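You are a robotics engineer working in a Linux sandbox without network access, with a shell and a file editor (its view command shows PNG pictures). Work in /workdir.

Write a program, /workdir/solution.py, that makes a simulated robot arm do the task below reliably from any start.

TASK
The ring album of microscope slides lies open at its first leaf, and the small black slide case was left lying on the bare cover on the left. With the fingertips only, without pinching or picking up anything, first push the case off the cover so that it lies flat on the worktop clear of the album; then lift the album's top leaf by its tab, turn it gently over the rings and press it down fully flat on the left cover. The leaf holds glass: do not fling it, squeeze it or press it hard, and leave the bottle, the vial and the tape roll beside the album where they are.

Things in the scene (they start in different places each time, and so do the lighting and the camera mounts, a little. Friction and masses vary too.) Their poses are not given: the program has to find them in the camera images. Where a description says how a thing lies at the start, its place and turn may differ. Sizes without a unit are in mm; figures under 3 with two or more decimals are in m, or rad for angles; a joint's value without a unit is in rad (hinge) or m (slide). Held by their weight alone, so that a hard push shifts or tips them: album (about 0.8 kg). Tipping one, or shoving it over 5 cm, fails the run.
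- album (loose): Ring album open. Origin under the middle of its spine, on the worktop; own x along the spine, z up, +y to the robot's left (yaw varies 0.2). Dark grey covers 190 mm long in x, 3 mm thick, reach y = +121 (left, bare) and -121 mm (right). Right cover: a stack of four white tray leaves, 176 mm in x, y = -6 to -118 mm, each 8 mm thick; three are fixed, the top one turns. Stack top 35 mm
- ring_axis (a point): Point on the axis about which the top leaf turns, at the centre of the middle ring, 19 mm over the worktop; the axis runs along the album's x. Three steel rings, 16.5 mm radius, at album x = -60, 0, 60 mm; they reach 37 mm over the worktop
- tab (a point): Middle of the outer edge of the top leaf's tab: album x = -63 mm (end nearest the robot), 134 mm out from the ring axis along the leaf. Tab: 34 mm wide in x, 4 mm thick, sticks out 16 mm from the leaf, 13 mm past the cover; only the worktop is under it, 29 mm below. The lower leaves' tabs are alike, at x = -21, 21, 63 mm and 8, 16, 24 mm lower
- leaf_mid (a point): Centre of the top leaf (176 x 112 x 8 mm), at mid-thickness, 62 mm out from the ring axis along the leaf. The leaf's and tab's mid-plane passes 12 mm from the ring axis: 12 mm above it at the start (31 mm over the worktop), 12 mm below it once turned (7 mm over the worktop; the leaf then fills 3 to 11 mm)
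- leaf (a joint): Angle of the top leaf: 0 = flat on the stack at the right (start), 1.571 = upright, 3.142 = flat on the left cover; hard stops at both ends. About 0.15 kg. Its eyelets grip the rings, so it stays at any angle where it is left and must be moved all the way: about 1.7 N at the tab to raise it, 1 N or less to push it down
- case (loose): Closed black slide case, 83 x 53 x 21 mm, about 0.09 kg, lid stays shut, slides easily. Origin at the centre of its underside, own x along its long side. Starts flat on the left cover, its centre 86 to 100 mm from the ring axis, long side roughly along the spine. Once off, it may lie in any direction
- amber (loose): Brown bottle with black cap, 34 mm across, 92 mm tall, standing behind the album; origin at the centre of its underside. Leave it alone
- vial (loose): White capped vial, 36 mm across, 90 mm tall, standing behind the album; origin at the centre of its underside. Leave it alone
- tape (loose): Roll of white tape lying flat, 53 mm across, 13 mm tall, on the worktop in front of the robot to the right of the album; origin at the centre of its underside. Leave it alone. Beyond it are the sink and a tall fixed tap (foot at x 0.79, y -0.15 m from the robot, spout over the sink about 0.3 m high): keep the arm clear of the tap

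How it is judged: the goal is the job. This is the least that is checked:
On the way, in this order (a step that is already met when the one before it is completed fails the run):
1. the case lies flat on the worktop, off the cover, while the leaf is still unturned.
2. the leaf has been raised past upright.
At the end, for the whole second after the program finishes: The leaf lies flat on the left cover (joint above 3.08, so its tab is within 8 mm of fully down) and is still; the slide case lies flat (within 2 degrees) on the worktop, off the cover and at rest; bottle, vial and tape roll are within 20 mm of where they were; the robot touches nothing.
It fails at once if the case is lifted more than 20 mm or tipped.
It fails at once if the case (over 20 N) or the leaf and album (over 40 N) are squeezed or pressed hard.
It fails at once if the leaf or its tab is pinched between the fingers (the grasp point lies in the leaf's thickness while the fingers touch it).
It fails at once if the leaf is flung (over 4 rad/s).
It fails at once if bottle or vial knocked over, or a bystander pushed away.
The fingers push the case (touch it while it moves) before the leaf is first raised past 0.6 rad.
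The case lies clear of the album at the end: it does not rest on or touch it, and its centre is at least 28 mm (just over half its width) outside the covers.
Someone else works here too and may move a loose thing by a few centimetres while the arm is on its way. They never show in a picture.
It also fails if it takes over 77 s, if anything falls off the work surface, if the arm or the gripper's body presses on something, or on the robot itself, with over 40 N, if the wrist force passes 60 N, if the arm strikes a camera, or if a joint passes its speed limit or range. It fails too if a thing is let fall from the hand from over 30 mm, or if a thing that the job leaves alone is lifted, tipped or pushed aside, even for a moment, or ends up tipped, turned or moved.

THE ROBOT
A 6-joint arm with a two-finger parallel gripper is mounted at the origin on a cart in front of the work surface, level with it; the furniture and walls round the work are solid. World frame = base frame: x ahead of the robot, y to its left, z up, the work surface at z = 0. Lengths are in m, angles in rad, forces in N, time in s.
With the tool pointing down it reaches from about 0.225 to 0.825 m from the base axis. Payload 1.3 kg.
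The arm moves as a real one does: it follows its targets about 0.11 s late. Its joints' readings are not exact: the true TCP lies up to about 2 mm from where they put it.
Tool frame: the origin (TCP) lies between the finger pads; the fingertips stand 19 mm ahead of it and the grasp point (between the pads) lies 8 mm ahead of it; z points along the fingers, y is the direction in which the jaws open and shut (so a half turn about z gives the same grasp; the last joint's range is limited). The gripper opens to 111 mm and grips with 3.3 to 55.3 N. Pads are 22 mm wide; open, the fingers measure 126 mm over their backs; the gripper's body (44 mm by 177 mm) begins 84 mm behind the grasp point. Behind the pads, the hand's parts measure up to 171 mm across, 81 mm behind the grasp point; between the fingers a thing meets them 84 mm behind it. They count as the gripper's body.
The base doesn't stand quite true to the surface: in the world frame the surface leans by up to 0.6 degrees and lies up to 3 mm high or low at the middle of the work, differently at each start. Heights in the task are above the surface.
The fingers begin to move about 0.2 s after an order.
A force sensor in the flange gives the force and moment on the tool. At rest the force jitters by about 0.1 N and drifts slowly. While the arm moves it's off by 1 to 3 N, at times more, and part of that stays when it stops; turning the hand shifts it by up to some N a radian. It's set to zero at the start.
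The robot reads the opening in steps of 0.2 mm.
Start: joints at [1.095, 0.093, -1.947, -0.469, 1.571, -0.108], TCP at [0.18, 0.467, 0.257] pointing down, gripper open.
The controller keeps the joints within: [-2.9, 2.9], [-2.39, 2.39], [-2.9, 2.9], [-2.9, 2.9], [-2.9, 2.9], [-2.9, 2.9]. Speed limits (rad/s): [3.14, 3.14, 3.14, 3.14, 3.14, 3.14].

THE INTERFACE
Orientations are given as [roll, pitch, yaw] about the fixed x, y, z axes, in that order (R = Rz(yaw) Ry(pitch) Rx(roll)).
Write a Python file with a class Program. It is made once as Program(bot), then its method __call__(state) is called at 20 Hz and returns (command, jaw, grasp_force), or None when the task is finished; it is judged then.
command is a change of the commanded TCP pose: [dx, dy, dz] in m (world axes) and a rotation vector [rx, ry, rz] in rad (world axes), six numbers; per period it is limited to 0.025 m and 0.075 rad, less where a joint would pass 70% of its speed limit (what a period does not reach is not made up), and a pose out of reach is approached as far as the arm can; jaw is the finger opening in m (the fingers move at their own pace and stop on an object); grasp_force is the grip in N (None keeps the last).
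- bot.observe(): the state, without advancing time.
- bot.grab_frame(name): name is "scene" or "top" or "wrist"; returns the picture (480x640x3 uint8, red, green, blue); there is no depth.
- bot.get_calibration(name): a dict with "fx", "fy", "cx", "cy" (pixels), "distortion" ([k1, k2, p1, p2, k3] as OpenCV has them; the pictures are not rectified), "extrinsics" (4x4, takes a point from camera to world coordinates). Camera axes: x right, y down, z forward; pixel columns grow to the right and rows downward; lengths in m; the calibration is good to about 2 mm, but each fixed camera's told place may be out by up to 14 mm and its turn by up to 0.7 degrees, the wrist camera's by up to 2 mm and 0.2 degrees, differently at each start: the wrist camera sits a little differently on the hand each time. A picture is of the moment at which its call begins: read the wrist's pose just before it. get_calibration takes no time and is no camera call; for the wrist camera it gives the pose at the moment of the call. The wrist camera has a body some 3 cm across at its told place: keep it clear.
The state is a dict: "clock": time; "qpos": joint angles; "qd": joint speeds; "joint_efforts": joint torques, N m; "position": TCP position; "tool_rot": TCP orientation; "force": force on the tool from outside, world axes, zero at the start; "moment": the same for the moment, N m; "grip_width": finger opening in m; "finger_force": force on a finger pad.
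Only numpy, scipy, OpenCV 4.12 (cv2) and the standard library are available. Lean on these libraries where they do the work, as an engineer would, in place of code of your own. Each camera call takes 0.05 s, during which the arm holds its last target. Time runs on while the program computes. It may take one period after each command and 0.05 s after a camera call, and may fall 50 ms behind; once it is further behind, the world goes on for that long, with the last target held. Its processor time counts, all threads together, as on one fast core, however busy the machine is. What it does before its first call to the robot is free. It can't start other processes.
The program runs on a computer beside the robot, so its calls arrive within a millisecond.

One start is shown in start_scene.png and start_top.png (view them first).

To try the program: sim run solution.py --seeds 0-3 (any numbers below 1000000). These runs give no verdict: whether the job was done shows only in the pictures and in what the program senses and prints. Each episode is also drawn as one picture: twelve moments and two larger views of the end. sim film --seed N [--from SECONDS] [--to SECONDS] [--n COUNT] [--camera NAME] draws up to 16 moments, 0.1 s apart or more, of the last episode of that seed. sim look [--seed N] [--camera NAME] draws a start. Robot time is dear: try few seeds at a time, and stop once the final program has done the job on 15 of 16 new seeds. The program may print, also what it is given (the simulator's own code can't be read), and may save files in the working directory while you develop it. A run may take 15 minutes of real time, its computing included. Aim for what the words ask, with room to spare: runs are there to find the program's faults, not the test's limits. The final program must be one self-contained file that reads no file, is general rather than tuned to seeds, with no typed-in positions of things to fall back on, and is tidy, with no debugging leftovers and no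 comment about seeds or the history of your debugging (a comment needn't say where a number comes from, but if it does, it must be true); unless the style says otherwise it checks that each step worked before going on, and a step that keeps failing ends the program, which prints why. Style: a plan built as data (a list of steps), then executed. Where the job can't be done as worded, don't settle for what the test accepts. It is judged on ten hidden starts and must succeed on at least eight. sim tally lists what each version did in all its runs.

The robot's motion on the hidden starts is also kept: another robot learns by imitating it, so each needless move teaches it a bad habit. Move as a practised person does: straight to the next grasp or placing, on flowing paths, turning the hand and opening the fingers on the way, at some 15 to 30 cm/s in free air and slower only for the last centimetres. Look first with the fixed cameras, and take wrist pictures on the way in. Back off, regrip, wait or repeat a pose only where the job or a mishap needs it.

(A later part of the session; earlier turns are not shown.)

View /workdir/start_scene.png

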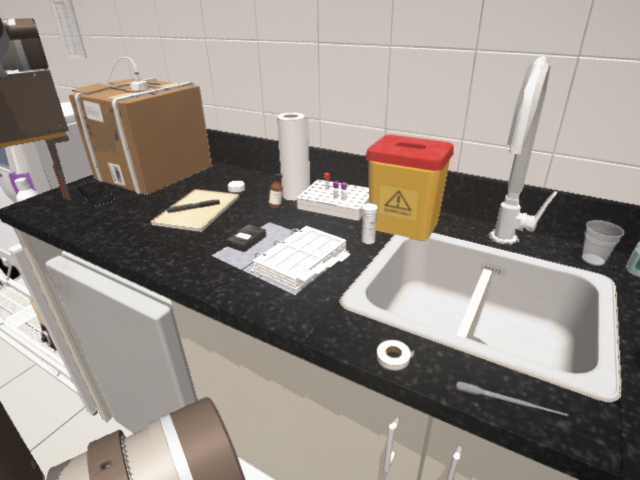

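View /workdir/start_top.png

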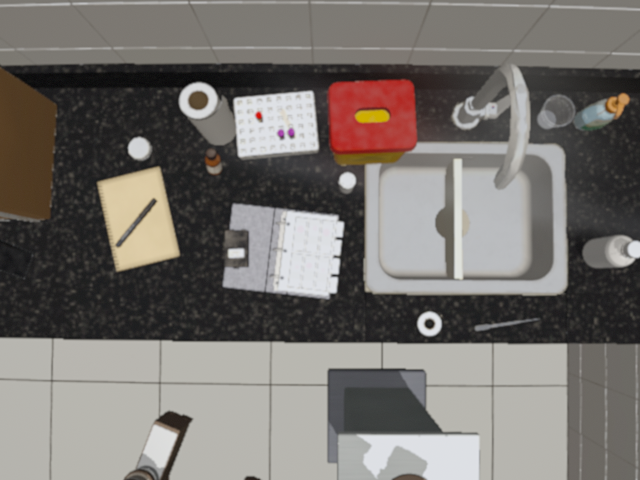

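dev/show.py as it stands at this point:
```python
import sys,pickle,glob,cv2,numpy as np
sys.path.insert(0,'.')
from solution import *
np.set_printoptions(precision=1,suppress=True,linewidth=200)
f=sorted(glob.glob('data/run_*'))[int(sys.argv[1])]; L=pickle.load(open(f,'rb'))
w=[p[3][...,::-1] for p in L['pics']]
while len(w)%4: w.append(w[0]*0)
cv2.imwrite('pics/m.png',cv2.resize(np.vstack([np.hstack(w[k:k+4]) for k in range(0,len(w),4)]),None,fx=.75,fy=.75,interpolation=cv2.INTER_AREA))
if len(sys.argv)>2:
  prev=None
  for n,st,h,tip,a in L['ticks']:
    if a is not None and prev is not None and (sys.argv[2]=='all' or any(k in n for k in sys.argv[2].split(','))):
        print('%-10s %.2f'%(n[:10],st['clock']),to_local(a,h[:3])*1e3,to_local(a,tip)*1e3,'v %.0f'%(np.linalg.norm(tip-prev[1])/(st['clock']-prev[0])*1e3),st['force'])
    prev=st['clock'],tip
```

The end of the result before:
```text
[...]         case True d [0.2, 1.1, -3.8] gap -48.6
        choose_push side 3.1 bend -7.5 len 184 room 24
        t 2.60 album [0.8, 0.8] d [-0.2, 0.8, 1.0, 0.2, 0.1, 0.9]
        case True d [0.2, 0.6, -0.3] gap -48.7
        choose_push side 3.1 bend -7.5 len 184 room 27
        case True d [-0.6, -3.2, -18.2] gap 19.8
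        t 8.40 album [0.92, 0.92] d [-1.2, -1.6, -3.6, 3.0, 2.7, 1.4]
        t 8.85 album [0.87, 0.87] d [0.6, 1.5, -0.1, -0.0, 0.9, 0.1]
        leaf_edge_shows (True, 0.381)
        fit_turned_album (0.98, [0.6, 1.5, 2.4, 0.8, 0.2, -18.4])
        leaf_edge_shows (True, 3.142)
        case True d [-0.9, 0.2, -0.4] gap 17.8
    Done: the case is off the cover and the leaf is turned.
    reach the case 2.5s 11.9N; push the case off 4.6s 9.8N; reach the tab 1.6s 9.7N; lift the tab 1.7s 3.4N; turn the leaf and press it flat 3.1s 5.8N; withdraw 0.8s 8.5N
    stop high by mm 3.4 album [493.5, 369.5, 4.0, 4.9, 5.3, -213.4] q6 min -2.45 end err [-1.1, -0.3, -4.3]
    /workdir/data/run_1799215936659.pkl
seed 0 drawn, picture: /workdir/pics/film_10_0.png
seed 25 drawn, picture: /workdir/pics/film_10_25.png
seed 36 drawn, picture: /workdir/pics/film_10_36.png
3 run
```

```bash
cd /workdir; python3 dev/show.py -2 all
```

View /workdir/pics/film_10_0.png

```text
reach the  0.15 [-331.4   32.3  237.8] [-337.2   27.4  228.6] v 2 [-0.1  0.5  0.4]
reach the  0.20 [-327.8   32.9  237.6] [-337.4   27.3  228.4] v 5 [-0.9  0.6  0.1]
reach the  0.25 [-323.1   33.7  237.2] [-337.6   26.4  226.9] v 35 [-0.6 -0.5 -2.4]
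reach the  0.30 [-317.1   34.7  236.8] [-336.9   27.9  229. ] v 53 [-2.5  0.1 -0. ]
reach the  0.35 [-310.    35.8  236.2] [-332.6   28.9  230.6] v 94 [-0.8  1.5  0.4]
reach the  0.40 [-301.6   37.2  235.4] [-327.2   29.4  231.1] v 109 [-1.5 -0.1  0.2]
reach the  0.45 [-292.1   38.7  234.5] [-322.2   30.6  231.1] v 104 [-1.8  0.4  0.1]
reach the  0.50 [-281.4   40.5  233.3] [-314.9   31.7  230.6] v 148 [-1.6 -0.  -0.1]
reach the  0.55 [-270.4   42.2  232.1] [-306.5   33.2  229.9] v 171 [-1.9  0.4 -1.5]
reach the  0.60 [-259.4   44.   230.7] [-297.1   34.8  229. ] v 192 [-2.7 -0.2 -0.4]
reach the  0.65 [-248.5   45.8  229.2] [-286.7   36.6  227.9] v 212 [-2.5  1.2 -0.2]
reach the  0.70 [-237.5   47.6  227.6] [-276.    38.4  226.6] v 218 [-3.3 -0.  -0.4]
reach the  0.75 [-226.6   49.4  226. ] [-265.2   40.3  225.3] v 221 [-4.2 -0.7  0.3]
reach the  0.80 [-215.6   51.1  224.2] [-254.2   42.2  223.8] v 223 [-3.6  0.3 -1. ]
reach the  0.85 [-204.7   52.9  222.3] [-243.4   44.1  222.1] v 223 [-3.1 -1.1 -0.2]
reach the  0.90 [-193.8   54.7  220.4] [-232.5   45.9  220.5] v 224 [-4.2 -0.7 -0.7]
reach the  0.95 [-182.9   56.4  218.2] [-221.6   47.8  218.6] v 224 [-4.5 -1.1 -1. ]
reach the  1.00 [-172.    58.2  216. ] [-210.7   49.7  216.7] v 223 [-4.1 -0.1 -1.1]
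reach the  1.05 [-161.1   60.   213.7] [-199.9   51.6  214.7] v 224 [-4.6 -0.3 -0.2]
reach the  1.10 [-150.2   61.7  211.2] [-189.    53.5  212.6] v 224 [-4.8 -0.6 -0.7]
reach the  1.15 [-139.4   63.5  208.6] [-178.2   55.4  210.3] v 224 [-4.6 -0.7 -0.4]
reach the  1.20 [-128.6   65.3  205.8] [-167.4   57.2  208. ] v 225 [-4.5  0.  -0.8]
reach the  1.25 [-117.8   67.   202.9] [-156.6   59.1  205.4] v 225 [-6.  -1.1 -0.2]
reach the  1.30 [-107.    68.8  199.9] [-145.8   61.   202.8] v 225 [-7.1 -1.4 -0.6]
reach the  1.35 [-96.2  70.5 196.6] [-135.1   62.9  200. ] v 225 [-6.7 -0.7 -1.6]
reach the  1.40 [-85.5  72.2 193.2] [-124.3   64.7  197. ] v 226 [-6.4 -0.2 -0.8]
reach the  1.45 [-74.8  74.  189.6] [-113.6   66.6  193.9] v 226 [-6.8 -2.9 -0.4]
reach the  1.50 [-64.2  75.7 185.7] [-102.9   68.4  190.6] v 226 [-6.6 -1.  -0.4]
reach the  1.55 [-53.6  77.4 181.6] [-92.2  70.3 187.1] v 228 [-7.2 -1.6 -0.1]
reach the  1.60 [-43.   79.1 177.3] [-81.6  72.1 183.4] v 228 [-7.2 -1.5 -0.1]
reach the  1.65 [-32.6  80.8 172.7] [-71.   73.9 179.5] v 229 [-7.1 -1.9  0.5]
reach the  1.70 [-22.1  82.5 167.7] [-60.4  75.8 175.4] v 230 [-7.7 -3.1 -0.4]
reach the  1.75 [-11.8  84.2 162.5] [-50.   77.6 171. ] v 230 [-7.8 -2.5 -0.7]
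reach the  1.80 [ -1.6  85.9 156.8] [-39.5  79.4 166.3] v 232 [-8.6 -3.2 -0.5]
reach the  1.85 [ 13.4  88.3 147.5] [-29.2  81.2 161.4] v 232 [-7.4 -4.  -0.6]
reach the  1.90 [ 35.4  94.9 133.2] [-10.7  87.5 152. ] v 236 [-8.3 -4.9 -0.1]
reach the  2.00 [ 43.6  96.4 125.6] [  9.9  88.8 138.9] v 244 [-9.7 -5.8 -1.3]
reach the  2.05 [ 50.5  97.7 118.3] [ 21.4  89.5 134. ] v 250 [-6.7 -4.6  0.6]
reach the  2.10 [ 56.5  98.9 111.1] [ 32.3  90.4 127.6] v 253 [-8.6 -5.1  1.1]
reach the  2.15 [ 61.6 100.  104. ] [ 41.4  90.4 119.5] v 244 [-8.9 -4.7 -0.7]
reach the  2.20 [ 67.9 101.3  93.8] [ 49.5  90.1 111.3] v 230 [-9.2 -6.5 -0.4]
reach the  2.25 [ 72.7 101.4  83.5] [ 55.6  90.  103.5] v 195 [-8.3 -6.6  0.4]
reach the  2.35 [ 75.3 102.1  77.1] [62.8 92.7 88.7] v 167 [-9.3 -7.2 -1.7]
reach the  2.40 [ 77.4 102.7  70.9] [66.9 94.  83.5] v 135 [-8.4 -6.6 -0.5]
reach the  2.45 [ 79.2 103.3  64.9] [70.3 95.5 77.7] v 138 [-8.7 -6.1 -0. ]
reach the  2.50 [ 80.6 103.7  59.3] [72.8 96.  70.7] v 148 [-8.9 -7.1 -0.5]
reach the  2.55 [ 82.2 104.2  51.4] [74.8 96.2 63.8] v 143 [-8.6 -7.2 -0.5]
push the c 2.60 [ 83.5 104.   43.3] [77.  95.9 56.8] v 127 [-9.1 -7.9 -0.5]
push the c 2.70 [ 83.9 104.3  38.9] [79.8 97.3 46.5] v 108 [-9.2 -7.5 -1.8]
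push the c 2.75 [ 83.9 104.4  34.9] [81.7 99.  44.1] v 71 [-8.4 -7.  -0.6]
push the c 2.80 [ 84.  104.4  30.9] [ 83.  100.8  41.4] v 71 [-8.  -7.4 -0.4]
push the c 2.85 [ 84.  104.4  26.9] [ 83.3 101.8  37.5] v 79 [-8.5 -8.   0.1]
push the c 2.90 [ 84.  104.4  22.9] [ 83.4 102.4  33.5] v 82 [-8.2 -7.8 -0.4]
push the c 2.95 [ 83.7 104.4  18.9] [ 83.9 103.1  30.2] v 68 [-8.3 -7.3 -0.1]
push the c 3.00 [ 82.6 104.3  15.1] [ 84.5 103.8  27.3] v 61 [-8.9 -8.2 -0.1]
push the c 3.05 [ 80.  104.1  12.1] [ 85.  104.3  24.2] v 64 [-8.3 -7.8 -0. ]
push the c 3.10 [ 76.2 103.7  11. ] [ 85.5 104.8  21.3] v 60 [-7.7 -6.6 -0.2]
push the c 3.15 [ 73.7 103.5  11. ] [ 85.  104.3  18.4] v 59 [-7.9 -7.4 -0.6]
push the c 3.20 [ 71.6 103.2  11. ] [ 83.3 102.5  15.4] v 79 [-8.8 -8.  -0.6]
push the c 3.25 [ 70.1 102.4  11. ] [ 80.9 101.1  12.5] v 80 [-7.9 -8.2  0.1]
push the c 3.30 [ 68.6 101.6  11. ] [ 75.8 102.1   9.6] v 119 [-8.4 -7.7 -0.8]
push the c 3.35 [ 66.8 100.8  11. ] [ 71.4 102.3   6.8] v 104 [-9.1 -7.1 -0. ]
push the c 3.40 [ 64.9 100.   11. ] [ 69.8 100.4   5.2] v 60 [-7.7 -8.8 -0.2]
push the c 3.45 [62.9 99.1 11. ] [ 66.2 101.1   5.3] v 73 [-8.7 -7.1 -0.2]
push the c 3.50 [60.7 98.1 11. ] [ 63.8 100.9   5.9] v 50 [-8.1 -6.7 -1.1]
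push the c 3.55 [58.2 97.1 11. ] [ 61.6 100.6   6.8] v 49 [-8.3 -7.4 -1.2]
push the c 3.60 [55.7 96.2 11. ] [ 59.6 100.1   7.7] v 44 [-8.4 -7.1 -1.4]
push the c 3.65 [53.1 95.3 11. ] [57.4 99.2  8. ] v 48 [-8.5 -6.8 -1.1]
push the c 3.70 [50.5 94.4 11. ] [55.1 98.   8.1] v 51 [-8.2 -6.9 -0.6]
push the c 3.75 [47.9 93.6 11. ] [52.9 96.8  8.1] v 51 [-8.2 -6.5 -1.2]
push the c 3.80 [45.2 92.8 11. ] [50.5 95.7  8.1] v 52 [-7.9 -6.9 -0.4]
push the c 3.85 [42.6 92.1 11. ] [48.1 94.7  8.2] v 52 [-7.9 -6.6 -0.5]
push the c 3.90 [39.9 91.4 11. ] [45.7 93.7  8.2] v 52 [-8.  -6.6 -1.4]
push the c 3.95 [37.3 90.8 11. ] [43.2 92.9  8.3] v 52 [-8.2 -5.8 -1. ]
push the c 4.00 [34.6 90.2 11. ] [40.8 92.   8.3] v 52 [-8.8 -5.5 -0.9]
push the c 4.05 [31.9 89.7 11. ] [38.3 91.2  8.3] v 53 [-8.  -5.8 -0.8]
push the c 4.10 [29.2 89.3 11. ] [35.7 90.5  8.4] v 53 [-7.9 -6.2 -0.8]
push the c 4.15 [26.5 88.8 11. ] [33.2 89.8  8.4] v 52 [-8.  -5.8 -0.9]
push the c 4.20 [23.8 88.5 11. ] [30.6 89.2  8.5] v 53 [-7.6 -5.8 -0.3]
push the c 4.25 [21.1 88.2 11. ] [28.  88.7  8.5] v 52 [-7.7 -5.9 -0.3]
push the c 4.30 [18.3 87.9 11. ] [25.4 88.2  8.5] v 53 [-7.7 -5.4 -0.7]
push the c 4.35 [15.6 87.7 11. ] [22.9 87.7  8.6] v 52 [-8.  -5.7 -1.4]
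push the c 4.40 [12.9 87.6 11. ] [20.3 87.3  8.6] v 53 [-8.5 -4.8 -0.8]
push the c 4.45 [10.1 87.4 11. ] [17.7 86.9  8.6] v 52 [-7.5 -4.6 -1.2]
push the c 4.50 [ 7.4 87.4 11. ] [15.1 86.6  8.6] v 53 [-7.7 -4.8 -0.9]
push the c 4.55 [ 4.7 87.4 11. ] [12.5 86.4  8.7] v 52 [-7.3 -4.  -1.1]
push the c 4.60 [ 1.9 87.5 11. ] [ 9.9 86.2  8.7] v 52 [-7.4 -4.2 -0.8]
push the c 4.65 [-0.8 87.6 11. ] [ 7.3 86.   8.7] v 52 [-7.4 -4.5 -1.1]
push the c 4.70 [-3.6 87.7 11. ] [ 4.8 85.9  8.7] v 52 [-7.8 -4.7 -0.4]
push the c 4.75 [-6.3 87.9 11. ] [ 2.2 85.8  8.8] v 51 [-7.8 -4.9 -0.4]
push the c 4.80 [-9.  88.2 11. ] [-0.4 85.8  8.8] v 51 [-7.7 -4.2 -1.1]
push the c 4.85 [-11.7  88.5  11. ] [-2.9 85.9  8.9] v 50 [-7.3 -4.6 -1. ]
push the c 4.90 [-14.4  88.9  11. ] [-5.3 85.9  8.9] v 50 [-7.1 -4.1 -0.6]
push the c 4.95 [-17.1  89.3  11. ] [-7.8 86.   9. ] v 49 [-7.1 -3.6 -0.8]
push the c 5.00 [-19.8  89.7  11. ] [-10.2  86.1   9. ] v 48 [-7.  -4.  -0.6]
push the c 5.05 [-22.5  90.3  11. ] [-12.5  86.2   9. ] v 47 [-7.2 -3.8 -0.7]
push the c 5.10 [-25.2  90.8  11. ] [-14.9  86.5   9.1] v 47 [-7.6 -3.5 -1.2]
push the c 5.15 [-27.9  91.5  11. ] [-17.6  87.    9.1] v 56 [-8.1 -3.8 -1.2]
push the c 5.20 [-30.5  92.1  11. ] [-20.4  87.7   9.2] v 58 [-7.1 -3.8 -1. ]
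push the c 5.25 [-33.2  92.8  11. ] [-23.1  88.2   9.2] v 54 [-7.  -4.3 -0.3]
push the c 5.30 [-35.8  93.6  11. ] [-25.7  88.9   9.3] v 53 [-6.2 -3.2 -0.9]
push the c 5.35 [-38.4  94.5  11. ] [-28.3  89.6   9.4] v 54 [-6.5 -2.8  0.3]
push the c 5.40 [-41.   95.3  11. ] [-30.8  90.4   9.5] v 53 [-6.9 -2.5 -1. ]
push the c 5.45 [-43.6  96.2  11. ] [-33.3  91.2   9.6] v 54 [-6.6 -2.9 -0.1]
push the c 5.50 [-46.2  97.2  11. ] [-36.1  92.    9.5] v 57 [-6.9 -3.1 -0.5]
push the c 5.55 [-48.7  98.2  11. ] [-38.8  92.9   9.4] v 57 [-6.4 -2.1  0.3]
push the c 5.60 [-51.2  99.3  11. ] [-41.4  93.8   9.3] v 55 [-6.7 -2.3 -0.3]
push the c 5.65 [-53.7 100.4  11. ] [-44.   94.7   9.3] v 55 [-6.7 -2.3 -0.1]
push the c 5.70 [-56.2 101.6  11. ] [-46.6  95.8   9.2] v 56 [-6.2 -2.5 -0.4]
push the c 5.75 [-58.7 102.8  11. ] [-49.1  96.8   9.2] v 55 [-5.9 -2.5 -0.3]
push the c 5.80 [-61.1 104.   11. ] [-51.7  97.9   9.2] v 55 [-5.8 -2.1 -0.6]
push the c 5.85 [-63.5 105.3  11. ] [-54.2  99.1   9.1] v 55 [-5.7 -2.1 -0.8]
push the c 5.90 [-65.9 106.7  11. ] [-56.6 100.3   9.2] v 55 [-5.9 -2.8 -0.1]
push the c 5.95 [-68.3 108.1  11. ] [-59.  101.6   9.2] v 55 [-4.9 -1.9 -0.3]
push the c 6.00 [-70.6 109.5  11. ] [-61.5 102.9   9.2] v 55 [-4.9 -1.2 -0.2]
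push the c 6.05 [-72.9 111.   11. ] [-63.8 104.3   9.2] v 55 [-5.6 -1.6 -0.5]
push the c 6.10 [-75.2 112.5  11. ] [-66.3 105.7   9.1] v 56 [-5.2 -1.  -0.5]
push the c 6.15 [-77.4 114.1  11. ] [-68.6 107.1   9.1] v 54 [-5.3 -1.3 -0.4]
push the c 6.20 [-79.6 115.7  11. ] [-70.9 108.5   9.1] v 54 [-5.1 -1.5 -0.4]
push the c 6.25 [-81.8 117.3  11. ] [-73.3 109.9   9.1] v 55 [-5.6 -1.5 -0.6]
push the c 6.30 [-84. 119.  11.] [-75.7 111.3   9.1] v 55 [-5.6 -1.7 -0.6]
push the c 6.35 [-86.1 120.8  11. ] [-78.  112.7   9.1] v 55 [-5.  -1.2 -0.2]
push the c 6.40 [-88.2 122.5  11. ] [-80.4 114.1   9.1] v 55 [-4.9 -1.2 -1.1]
push the c 6.45 [-90.2 124.3  11. ] [-82.7 115.5   9. ] v 54 [-4.8 -0.8 -0.6]
push the c 6.50 [-92.2 126.2  11. ] [-85.1 116.9   9.1] v 55 [-5.3 -1.  -0.8]
push the c 6.55 [-94.2 128.1  11. ] [-87.4 118.2   9.1] v 53 [-5.3 -1.7 -0.8]
push the c 6.60 [-96.2 130.   11. ] [-89.6 119.9   9.3] v 55 [-4.6 -1.4 -1. ]
push the c 6.65 [-98.1 132.   11. ] [-91.6 121.9  10. ] v 58 [-3.8 -1.  -1. ]
push the c 6.70 [-99.9 134.   11. ] [-93.4 124.   10.8] v 58 [-3.2 -0.7 -0.4]
push the c 6.75 [-101.8  136.    11. ] [-95.2 126.1  11.6] v 57 [-4.  -0.8 -0.5]
push the c 6.80 [-103.3  137.7   11. ] [-97.  128.3  12.4] v 59 [-4.3 -0.8 -0.9]
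push the c 6.85 [-104.2  138.8   11. ] [-98.7 130.5  13.4] v 59 [-3.1 -0.7 -0.3]
push the c 6.90 [-103.6  136.5   11.9] [-100.4  132.7   14.3] v 58 [-4.1 -0.7  0.6]
push the c 6.95 [-102.8  134.1   15.1] [-101.8  134.6   14.9] v 51 [-3.5 -0.1 -0. ]
push the c 7.00 [-102.3  132.5   20.6] [-103.7  135.4   14.9] v 41 [-3.7 -0.4 -0.1]
push the c 7.05 [-102.1  131.7   28. ] [-105.6  135.8   14.5] v 38 [-3.3 -0.6  0. ]
push the c 7.10 [-102.   131.5   37.1] [-107.9  135.    14.6] v 49 [-3.6  0.  -1.6]
push the c 7.15 [-101.8  129.2   46.9] [-109.4  134.8   18.7] v 88 [-3.8  0.2 -1.4]
reach the  7.20 [-101.1  123.1   54.8] [-110.1  135.4   26.7] v 160 [-4.6  1.  -1. ]
reach the  7.30 [-100.4  116.9   59.5] [-104.5  134.1   45.2] v 194 [-2.5  1.   0.7]
reach the  7.35 [-99.5 109.   64. ] [-105.4  130.5   50. ] v 123 [-2.7  0.5  0.5]
reach the  7.40 [-98.4  99.6  68.3] [-107.   125.    53.9] v 137 [-4.1  1.2  0.1]
reach the  7.45 [-97.1  88.7  72.5] [-105.3  118.1   58.9] v 174 [-3.8  1.5 -0.3]
reach the  7.50 [-95.7  76.6  76.3] [-103.8  110.5   64.2] v 188 [-3.4  1.1  0.6]
reach the  7.55 [-94.3  64.5  79.5] [-102.2  100.9   68.8] v 214 [-2.7  1.3  0.2]
reach the  7.60 [-92.9  52.3  82.3] [-99.9  89.5  72.8] v 247 [-3.5  1.  -0. ]
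reach the  7.65 [-91.4  40.1  84.8] [-96.9  76.9  76.4] v 269 [-3.9 -0.5  0.5]
reach the  7.70 [-90.   27.9  86.9] [-94.8  64.6  79.7] v 257 [-3.   0.6  0.2]
reach the  7.75 [-88.5  15.6  88.7] [-93.1  52.4  82.6] v 253 [-3.8  0.3  1.7]
reach the  7.80 [-87.    3.4  90.1] [-91.5  40.2  85.1] v 252 [-2.6  0.8  1.7]
reach the  7.85 [-85.5  -8.9  91.3] [-89.9  27.9  87.1] v 252 [-2.1  0.3  2.1]
reach the  7.90 [-84.  -21.1  92.2] [-88.2  15.5  89. ] v 252 [-2.7  1.2  2.8]
reach the  7.95 [-82.5 -33.3  92.8] [-86.6   3.3  90.4] v 249 [-3.2  0.4  2.9]
reach the  8.00 [-81.  -45.5  93.1] [-84.9  -9.   91.6] v 249 [-3.5 -0.4  2.5]
reach the  8.05 [-79.5 -57.6  93. ] [-83.3 -21.3  92.4] v 248 [-2.9  0.4  1.9]
reach the  8.10 [-77.9 -69.6  92.6] [-81.7 -33.5  93. ] v 247 [-2.3 -0.1  3.5]
reach the  8.15 [-76.4 -81.6  91.7] [-80.1 -45.9  93.6] v 251 [-3.5 -1.2  2.1]
reach the  8.20 [-74.9 -92.8  90.4] [-77.9 -57.5  96.1] v 242 [-3.6 -0.1  4.4]
reach the  8.25 [ -73.5 -103.1   88.8] [-75.7 -69.   97. ] v 235 [-1.8 -1.3  4.3]
reach the  8.30 [ -72.2 -112.4   86.9] [-74.2 -81.2  95.6] v 247 [-1.7 -1.4  3.7]
reach the  8.35 [ -70.4 -124.7   83.5] [-72.4 -92.5  94.4] v 230 [-3.2 -2.3  4.8]
reach the  8.40 [ -68.4 -133.3   81.5] [ -69.9 -101.1   96.6] v 220 [-1.9 -1.6  5.3]
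reach the  8.50 [ -67.4 -139.    76.7] [ -64.9 -122.8   90.4] v 231 [-1.8 -4.3  2.7]
reach the  8.55 [ -66.6 -143.6   71.6] [ -64.1 -126.4   91.2] v 76 [-1.7 -0.5  8.1]
reach the  8.60 [ -65.9 -147.4   66.5] [ -65.9 -132.1   84.3] v 182 [-2.1 -2.2  3.4]
reach the  8.65 [ -65.3 -150.5   61.3] [ -65.2 -137.8   79.8] v 146 [-2.5 -3.5  4.5]
reach the  8.70 [ -64.7 -152.8   56.3] [ -62.8 -143.9   74.8] v 164 [-2.1 -2.5  5.7]
reach the  8.75 [ -64.3 -154.5   51.4] [ -60.5 -149.8   69.3] v 167 [-1.2 -1.8  5.3]
reach the  8.80 [ -63.7 -156.    44.4] [ -59.3 -153.3   64. ] v 130 [-1.  -2.4  4.7]
lift the t 8.85 [ -63.6 -157.2   37.9] [ -60.  -156.3   59.3] v 100 [-2.8 -1.9  4.8]
lift the t 8.95 [ -63.4 -156.3   34. ] [ -59.9 -160.6   48.1] v 120 [-3.5 -3.7  3.4]
lift the t 9.00 [ -63.2 -155.    30.6] [ -59.4 -159.8   46.4] v 38 [-2.2 -2.6  8.1]
lift the t 9.05 [ -63.  -153.6   27.5] [ -59.6 -159.6   40.1] v 126 [-2.7 -2.9  4.2]
lift the t 9.10 [ -63.  -152.2   24.8] [ -58.8 -158.6   37. ] v 67 [-2.6 -2.3  5.8]
lift the t 9.15 [ -63.  -150.6   22.3] [ -56.8 -157.9   33.5] v 83 [-0.9 -2.2  5.7]
lift the t 9.20 [ -63.  -149.    20.3] [ -56.2 -157.4   30.4] v 63 [-2.3 -2.9  5.5]
lift the t 9.25 [ -63.  -147.2   18.7] [ -55.8 -156.3   27.8] v 58 [-1.5 -2.8  5.9]
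lift the t 9.30 [ -63.  -145.3   17.5] [ -56.8 -154.2   25.4] v 67 [-1.9 -2.6  5.3]
lift the t 9.35 [ -63.  -143.5   16.8] [ -57.7 -152.1   23. ] v 66 [-1.3 -2.5  5.3]
lift the t 9.40 [ -63.  -141.7   16.4] [ -58.7 -149.8   21. ] v 63 [-2.4 -2.7  5.8]
lift the t 9.45 [ -63.  -140.1   16.2] [ -59.7 -147.4   19.6] v 59 [-1.9 -2.4  5.8]
lift the t 9.50 [ -63.  -138.6   16.1] [ -60.6 -145.1   18.6] v 54 [-2.1 -2.4  5.3]
lift the t 9.55 [ -63.  -137.3   16. ] [ -61.4 -142.9   18. ] v 49 [-1.8 -2.5  5.3]
lift the t 9.60 [ -63.  -136.1   16. ] [ -62.1 -140.8   17.5] v 44 [-1.4 -2.9  6.2]
lift the t 9.65 [ -63.  -134.9   16. ] [ -62.7 -138.9   17.1] v 41 [-1.7 -3.2  5.7]
lift the t 9.70 [ -63.  -133.9   16. ] [ -63.3 -137.    16.9] v 40 [-1.8 -2.7  5.4]
lift the t 9.75 [ -63.  -133.2   17.3] [ -64.  -135.3   16.8] v 38 [-2.  -3.   5.5]
lift the t 9.80 [ -63.  -133.1   19.5] [ -64.6 -133.5   16.7] v 37 [-1.8 -2.4  5.5]
lift the t 9.85 [ -63.  -132.9   21.9] [ -65.5 -132.    16.9] v 36 [-1.5 -2.3  6.3]
lift the t 9.90 [ -63.  -132.7   24.4] [ -66.1 -131.7   16.6] v 13 [-2.8 -1.9  5.2]
lift the t 9.95 [ -63.  -132.3   27.1] [ -64.8 -132.2   17.5] v 32 [-2.8 -2.2  4.5]
lift the t 10.00 [ -63.  -131.9   30. ] [ -64.5 -132.3   18.7] v 26 [-3.2 -2.6  2.9]
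lift the t 10.05 [ -63.  -131.4   33.1] [ -64.4 -132.    21.7] v 60 [-3.6 -2.4  3.6]
lift the t 10.10 [ -63.  -130.7   36.5] [ -64.3 -131.7   25. ] v 67 [-2.7 -2.   3.9]
lift the t 10.15 [ -63.  -129.9   40. ] [ -63.8 -131.6   28.5] v 70 [-2.6 -1.4  3.2]
lift the t 10.20 [ -63.  -129.    43.8] [ -63.3 -131.5   32.2] v 75 [-3.1 -2.   3.2]
lift the t 10.25 [ -63.  -127.8   47.9] [ -63.1 -130.9   36.1] v 78 [-3.5 -1.9  3.7]
lift the t 10.30 [ -63.  -126.4   52.2] [ -63.  -130.2   40.2] v 83 [-2.5 -2.4  4. ]
lift the t 10.35 [ -63.  -124.7   56.8] [ -63.  -129.3   44.3] v 85 [-2.5 -2.7  3.2]
lift the t 10.40 [ -63.  -122.7   61.7] [ -63.  -128.2   48.5] v 87 [-2.4 -1.6  3.7]
lift the t 10.45 [ -63.  -120.3   66.8] [ -63.  -127.    52.9] v 91 [-2.  -1.5  3.1]
lift the t 10.50 [ -63.  -116.9   73.3] [ -63.2 -125.4   57.5] v 96 [-1.4 -2.4  4. ]
lift the t 10.55 [ -63.  -109.3   85.1] [ -63.3 -123.7   62.2] v 101 [-0.9 -2.4  3.8]
turn the l 10.60 [ -63.  -100.9   95.8] [ -63.7 -122.    67.3] v 107 [-0.7 -2.4  3.4]
turn the l 10.70 [-63.  -95.  102.1] [ -63.1 -116.3   81.9] v 158 [-1.  -3.8  7.4]
turn the l 10.75 [-63.  -89.  107.9] [ -63.3 -113.4   85.1] v 86 [-3.1 -6.2  2.4]
turn the l 10.80 [-63.  -82.8 113.1] [ -63.5 -106.5   94.1] v 226 [-2.7 -4.4  5.6]
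turn the l 10.85 [-63.  -76.5 117.8] [ -63.6 -100.6  100.6] v 175 [-3.2 -4.6  4.3]
turn the l 10.90 [-63.  -70.1 121.9] [-63.8 -94.8 105.9] v 158 [-1.6 -4.2  4.2]
turn the l 10.95 [-63.  -63.7 125.6] [-63.9 -88.5 111.2] v 164 [-1.5 -4.3  4.8]
turn the l 11.00 [-63.  -57.3 128.8] [-64.  -82.3 115.8] v 154 [-2.3 -3.9  4.4]
turn the l 11.05 [-63.  -50.9 131.6] [-64.1 -76.1 119.8] v 149 [-1.3 -3.2  5.1]
turn the l 11.10 [-63.  -44.5 134.1] [-64.1 -69.8 123.4] v 144 [-2.3 -4.4  4.5]
turn the l 11.15 [-63.  -38.1 136.1] [-64.  -63.6 126.4] v 139 [-2.8 -3.1  4.3]
turn the l 11.20 [-63.  -31.7 137.7] [-63.9 -57.3 129.1] v 136 [-2.9 -2.3  4.2]
turn the l 11.25 [-63.  -25.3 139. ] [-63.8 -51.  131.3] v 134 [-1.8 -2.5  5. ]
turn the l 11.30 [-63.  -18.9 140. ] [-63.8 -44.7 133.2] v 131 [-2.4 -3.4  5.1]
turn the l 11.35 [-63.  -12.6 140.6] [-63.7 -38.5 134.7] v 129 [-2.3 -2.7  4.8]
turn the l 11.40 [-63.   -6.3 140.9] [-63.7 -32.2 135.8] v 128 [-1.6 -2.9  4. ]
turn the l 11.45 [-63.   -0.1 140.9] [-63.7 -25.9 136.6] v 127 [-1.7 -2.8  3.2]
turn the l 11.50 [-63.    6.1 140.6] [-63.7 -19.7 137.1] v 125 [-1.7 -2.3  2.5]
turn the l 11.55 [-63.   12.3 140. ] [-63.6 -13.4 137.3] v 124 [-1.8 -1.9  3.7]
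turn the l 11.60 [-63.   18.3 139. ] [-63.6  -7.3 137.1] v 124 [-2.1 -1.8  4. ]
turn the l 11.65 [-63.   24.4 137.8] [-63.6  -1.1 136.6] v 123 [-1.  -1.7  4.6]
turn the l 11.70 [-63.   30.3 136.2] [-63.5   4.7 136.2] v 117 [-1.6 -2.   3.1]
turn the l 11.75 [-63.   36.2 134.4] [-63.4  10.3 136.4] v 111 [-1.1 -2.5  1.7]
turn the l 11.80 [-63.   42.  132.2] [-63.3  16.1 136.2] v 116 [-1.5 -1.4  1.7]
turn the l 11.85 [-63.   47.8 129.8] [-63.2  22.1 135.4] v 121 [-1.6 -2.1  1.9]
turn the l 11.90 [-63.   53.4 127. ] [-63.   28.1 134.3] v 124 [-0.5 -1.7  1.4]
turn the l 11.95 [-63.   58.9 123.9] [-62.8  34.2 132.7] v 126 [ 0.3 -1.7  1.3]
turn the l 12.00 [-63.   64.4 120.4] [-62.6  40.2 130.7] v 126 [-0.7 -1.5  1.3]
turn the l 12.05 [-63.   69.7 116.6] [-62.4  46.1 128.4] v 127 [-1.1 -0.3  1.1]
turn the l 12.10 [-63.   74.8 112.5] [-62.3  52.  125.7] v 129 [-0.8 -0.4  1.6]
turn the l 12.15 [-63.   79.8 108. ] [-62.1  57.8 122.7] v 130 [ 0.2 -0.4  1.9]
turn the l 12.20 [-63.   84.7 103.1] [-61.9  63.5 119.4] v 132 [-0.4 -0.4  3.2]
turn the l 12.25 [-63.   89.3  97.8] [-61.7  69.1 115.7] v 134 [-0.4  1.5  2.3]
turn the l 12.30 [-63.   93.8  92.1] [-61.5  74.5 111.6] v 136 [-0.5  1.1  1.9]
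turn the l 12.35 [-63.  98.  86.] [-61.3  79.8 107.2] v 138 [0.5 1.7 2. ]
turn the l 12.40 [-63.  101.9  79.4] [-61.2  84.8 102.2] v 142 [-0.7  1.8  1.3]
turn the l 12.45 [-63.  105.5  72.3] [-61.7  89.6  96.5] v 150 [-1.1  1.3  2.5]
turn the l 12.50 [-63.  108.7  64.7] [-62.7  94.1  89.8] v 162 [-0.2  2.1  0.8]
turn the l 12.55 [-63.  111.4  56.6] [-63.6  98.2  82.5] v 167 [-0.5  2.   1.2]
turn the l 12.60 [-63.  113.4  49.4] [-64.  101.9  75.2] v 164 [0.1 2.1 0.8]
turn the l 12.65 [-63.  114.7  43.3] [-64.4 105.2  67.6] v 166 [0.1 1.2 0.3]
turn the l 12.70 [-63.  115.5  38.1] [-65.5 107.7  59.4] v 173 [-0.6 -0.3 -0.7]
turn the l 12.75 [-63.  116.   33.8] [-66.9 109.4  51.5] v 163 [-1.6  0.  -0.6]
turn the l 12.80 [-63.  116.3  30.3] [-67.9 110.8  44.9] v 137 [-1.5  0.2 -1.5]
turn the l 12.85 [-63.  116.5  27.3] [-68.3 112.4  39.5] v 113 [-1.9 -0.2 -1.3]
turn the l 12.90 [-63.  116.6  25. ] [-68.4 113.7  35. ] v 93 [-2.   0.1 -1.6]
turn the l 12.95 [-63.  116.6  23.1] [-67.9 114.1  31.1] v 80 [-2.  -0.3 -1.1]
turn the l 13.00 [-63.  116.6  21.5] [-66.9 114.3  27.9] v 67 [-1.6 -0.4 -1.4]
turn the l 13.05 [-63.  116.6  20.5] [-66.1 114.7  25.5] v 52 [-1.7 -0.3 -1.3]
turn the l 13.10 [-63.  116.6  19.5] [-65.4 115.2  23.6] v 41 [-1.6  0.4 -1.6]
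turn the l 13.15 [-63.  116.6  18.5] [-64.8 115.4  22.2] v 32 [-1.5 -0.3 -1.4]
turn the l 13.20 [-63.  116.6  17.5] [-64.4 115.7  21. ] v 26 [-1.9 -0.1 -1. ]
turn the l 13.25 [-63.  116.5  16.5] [-64.1 115.8  20. ] v 22 [-2.  -0.2 -1.3]
turn the l 13.30 [-63.  116.5  15.5] [-63.8 116.   19. ] v 21 [-1.8 -0.6 -1.7]
turn the l 13.35 [-63.  116.5  14.5] [-63.6 116.1  18. ] v 19 [-1.9 -0.3 -1. ]
turn the l 13.40 [-63.  116.4  13.5] [-63.4 116.2  17.1] v 19 [-2.1 -0.2 -1.2]
turn the l 13.45 [-63.  116.3  12.5] [-63.2 116.3  16.3] v 17 [-2.3  0.2 -0.8]
turn the l 13.50 [-63.  116.3  11.5] [-63.  116.5  15.5] v 17 [-2.2  0.  -1.2]
turn the l 13.55 [-63.  116.2  10.5] [-62.8 116.6  14.9] v 13 [-3.4 -1.   1.6]
turn the l 13.60 [-63.  116.1   9.5] [-62.2 117.1  14.8] v 16 [-2.9 -1.3  2. ]
turn the l 13.65 [-63.  116.    8.5] [-61.7 117.4  14.7] v 11 [-3.7 -2.1  3.2]
withdraw   13.70 [-61.1 117.8  16.3] [-61.1 117.8  14.6] v 16 [-3.6 -2.   5.2]
withdraw   13.75 [-61.1 117.8  19.5] [-60.7 118.   14.6] v 9 [-3.6 -1.7  6.1]
withdraw   13.80 [-61.1 117.8  24.4] [-60.7 118.   14.7] v 2 [-3.3 -1.8  4.5]
withdraw   13.85 [-61.1 117.9  30.9] [-60.8 117.9  14.8] v 5 [-1.2  0.2  1.5]
withdraw   13.90 [-61.2 117.9  39. ] [-62.1 117.   15.3] v 32 [-1.3  0.7 -1.5]
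withdraw   13.95 [-61.2 117.9  48.8] [-63.7 114.5  17. ] v 69 [-2.6 -0.5 -3. ]
withdraw   14.00 [-61.3 118.   60.1] [-64.4 113.7  22.4] v 110 [-1.7 -0.1 -2.9]
withdraw   14.05 [-61.4 118.   69.8] [-63.8 114.7  31.9] v 192 [-1.7  0.3 -2.6]
withdraw   14.10 [-61.4 118.1  77.9] [-63.2 115.7  43.1] v 225 [-1.7  0.3 -0.8]
withdraw   14.15 [-61.4 118.1  84.3] [-62.8 116.5  54.2] v 224 [-1.5  1.  -1.8]
withdraw   14.20 [-61.5 118.1  89.1] [-62.5 117.1  64.2] v 200 [-1.5  0.2 -1.6]
withdraw   14.25 [-61.5 118.1  92.3] [-62.4 117.4  72.5] v 167 [-1.1 -0.2 -1.6]
withdraw   14.30 [-61.5 118.1  93.7] [-62.4 117.5  79. ] v 130 [-1.4  0.4 -1.5]
withdraw   14.35 [-61.5 118.1  94.2] [-62.6 117.4  84. ] v 100 [-1.3 -0.  -1.8]
withdraw   14.40 [-61.5 118.1  94.6] [-62.5 117.5  87.9] v 77 [-1.1 -0.8 -1.8]
withdraw   14.45 [-63.9 115.4  92.1] [-64.9 114.9  87.8] v 49 [-1.6 -0.  -1.9]
```

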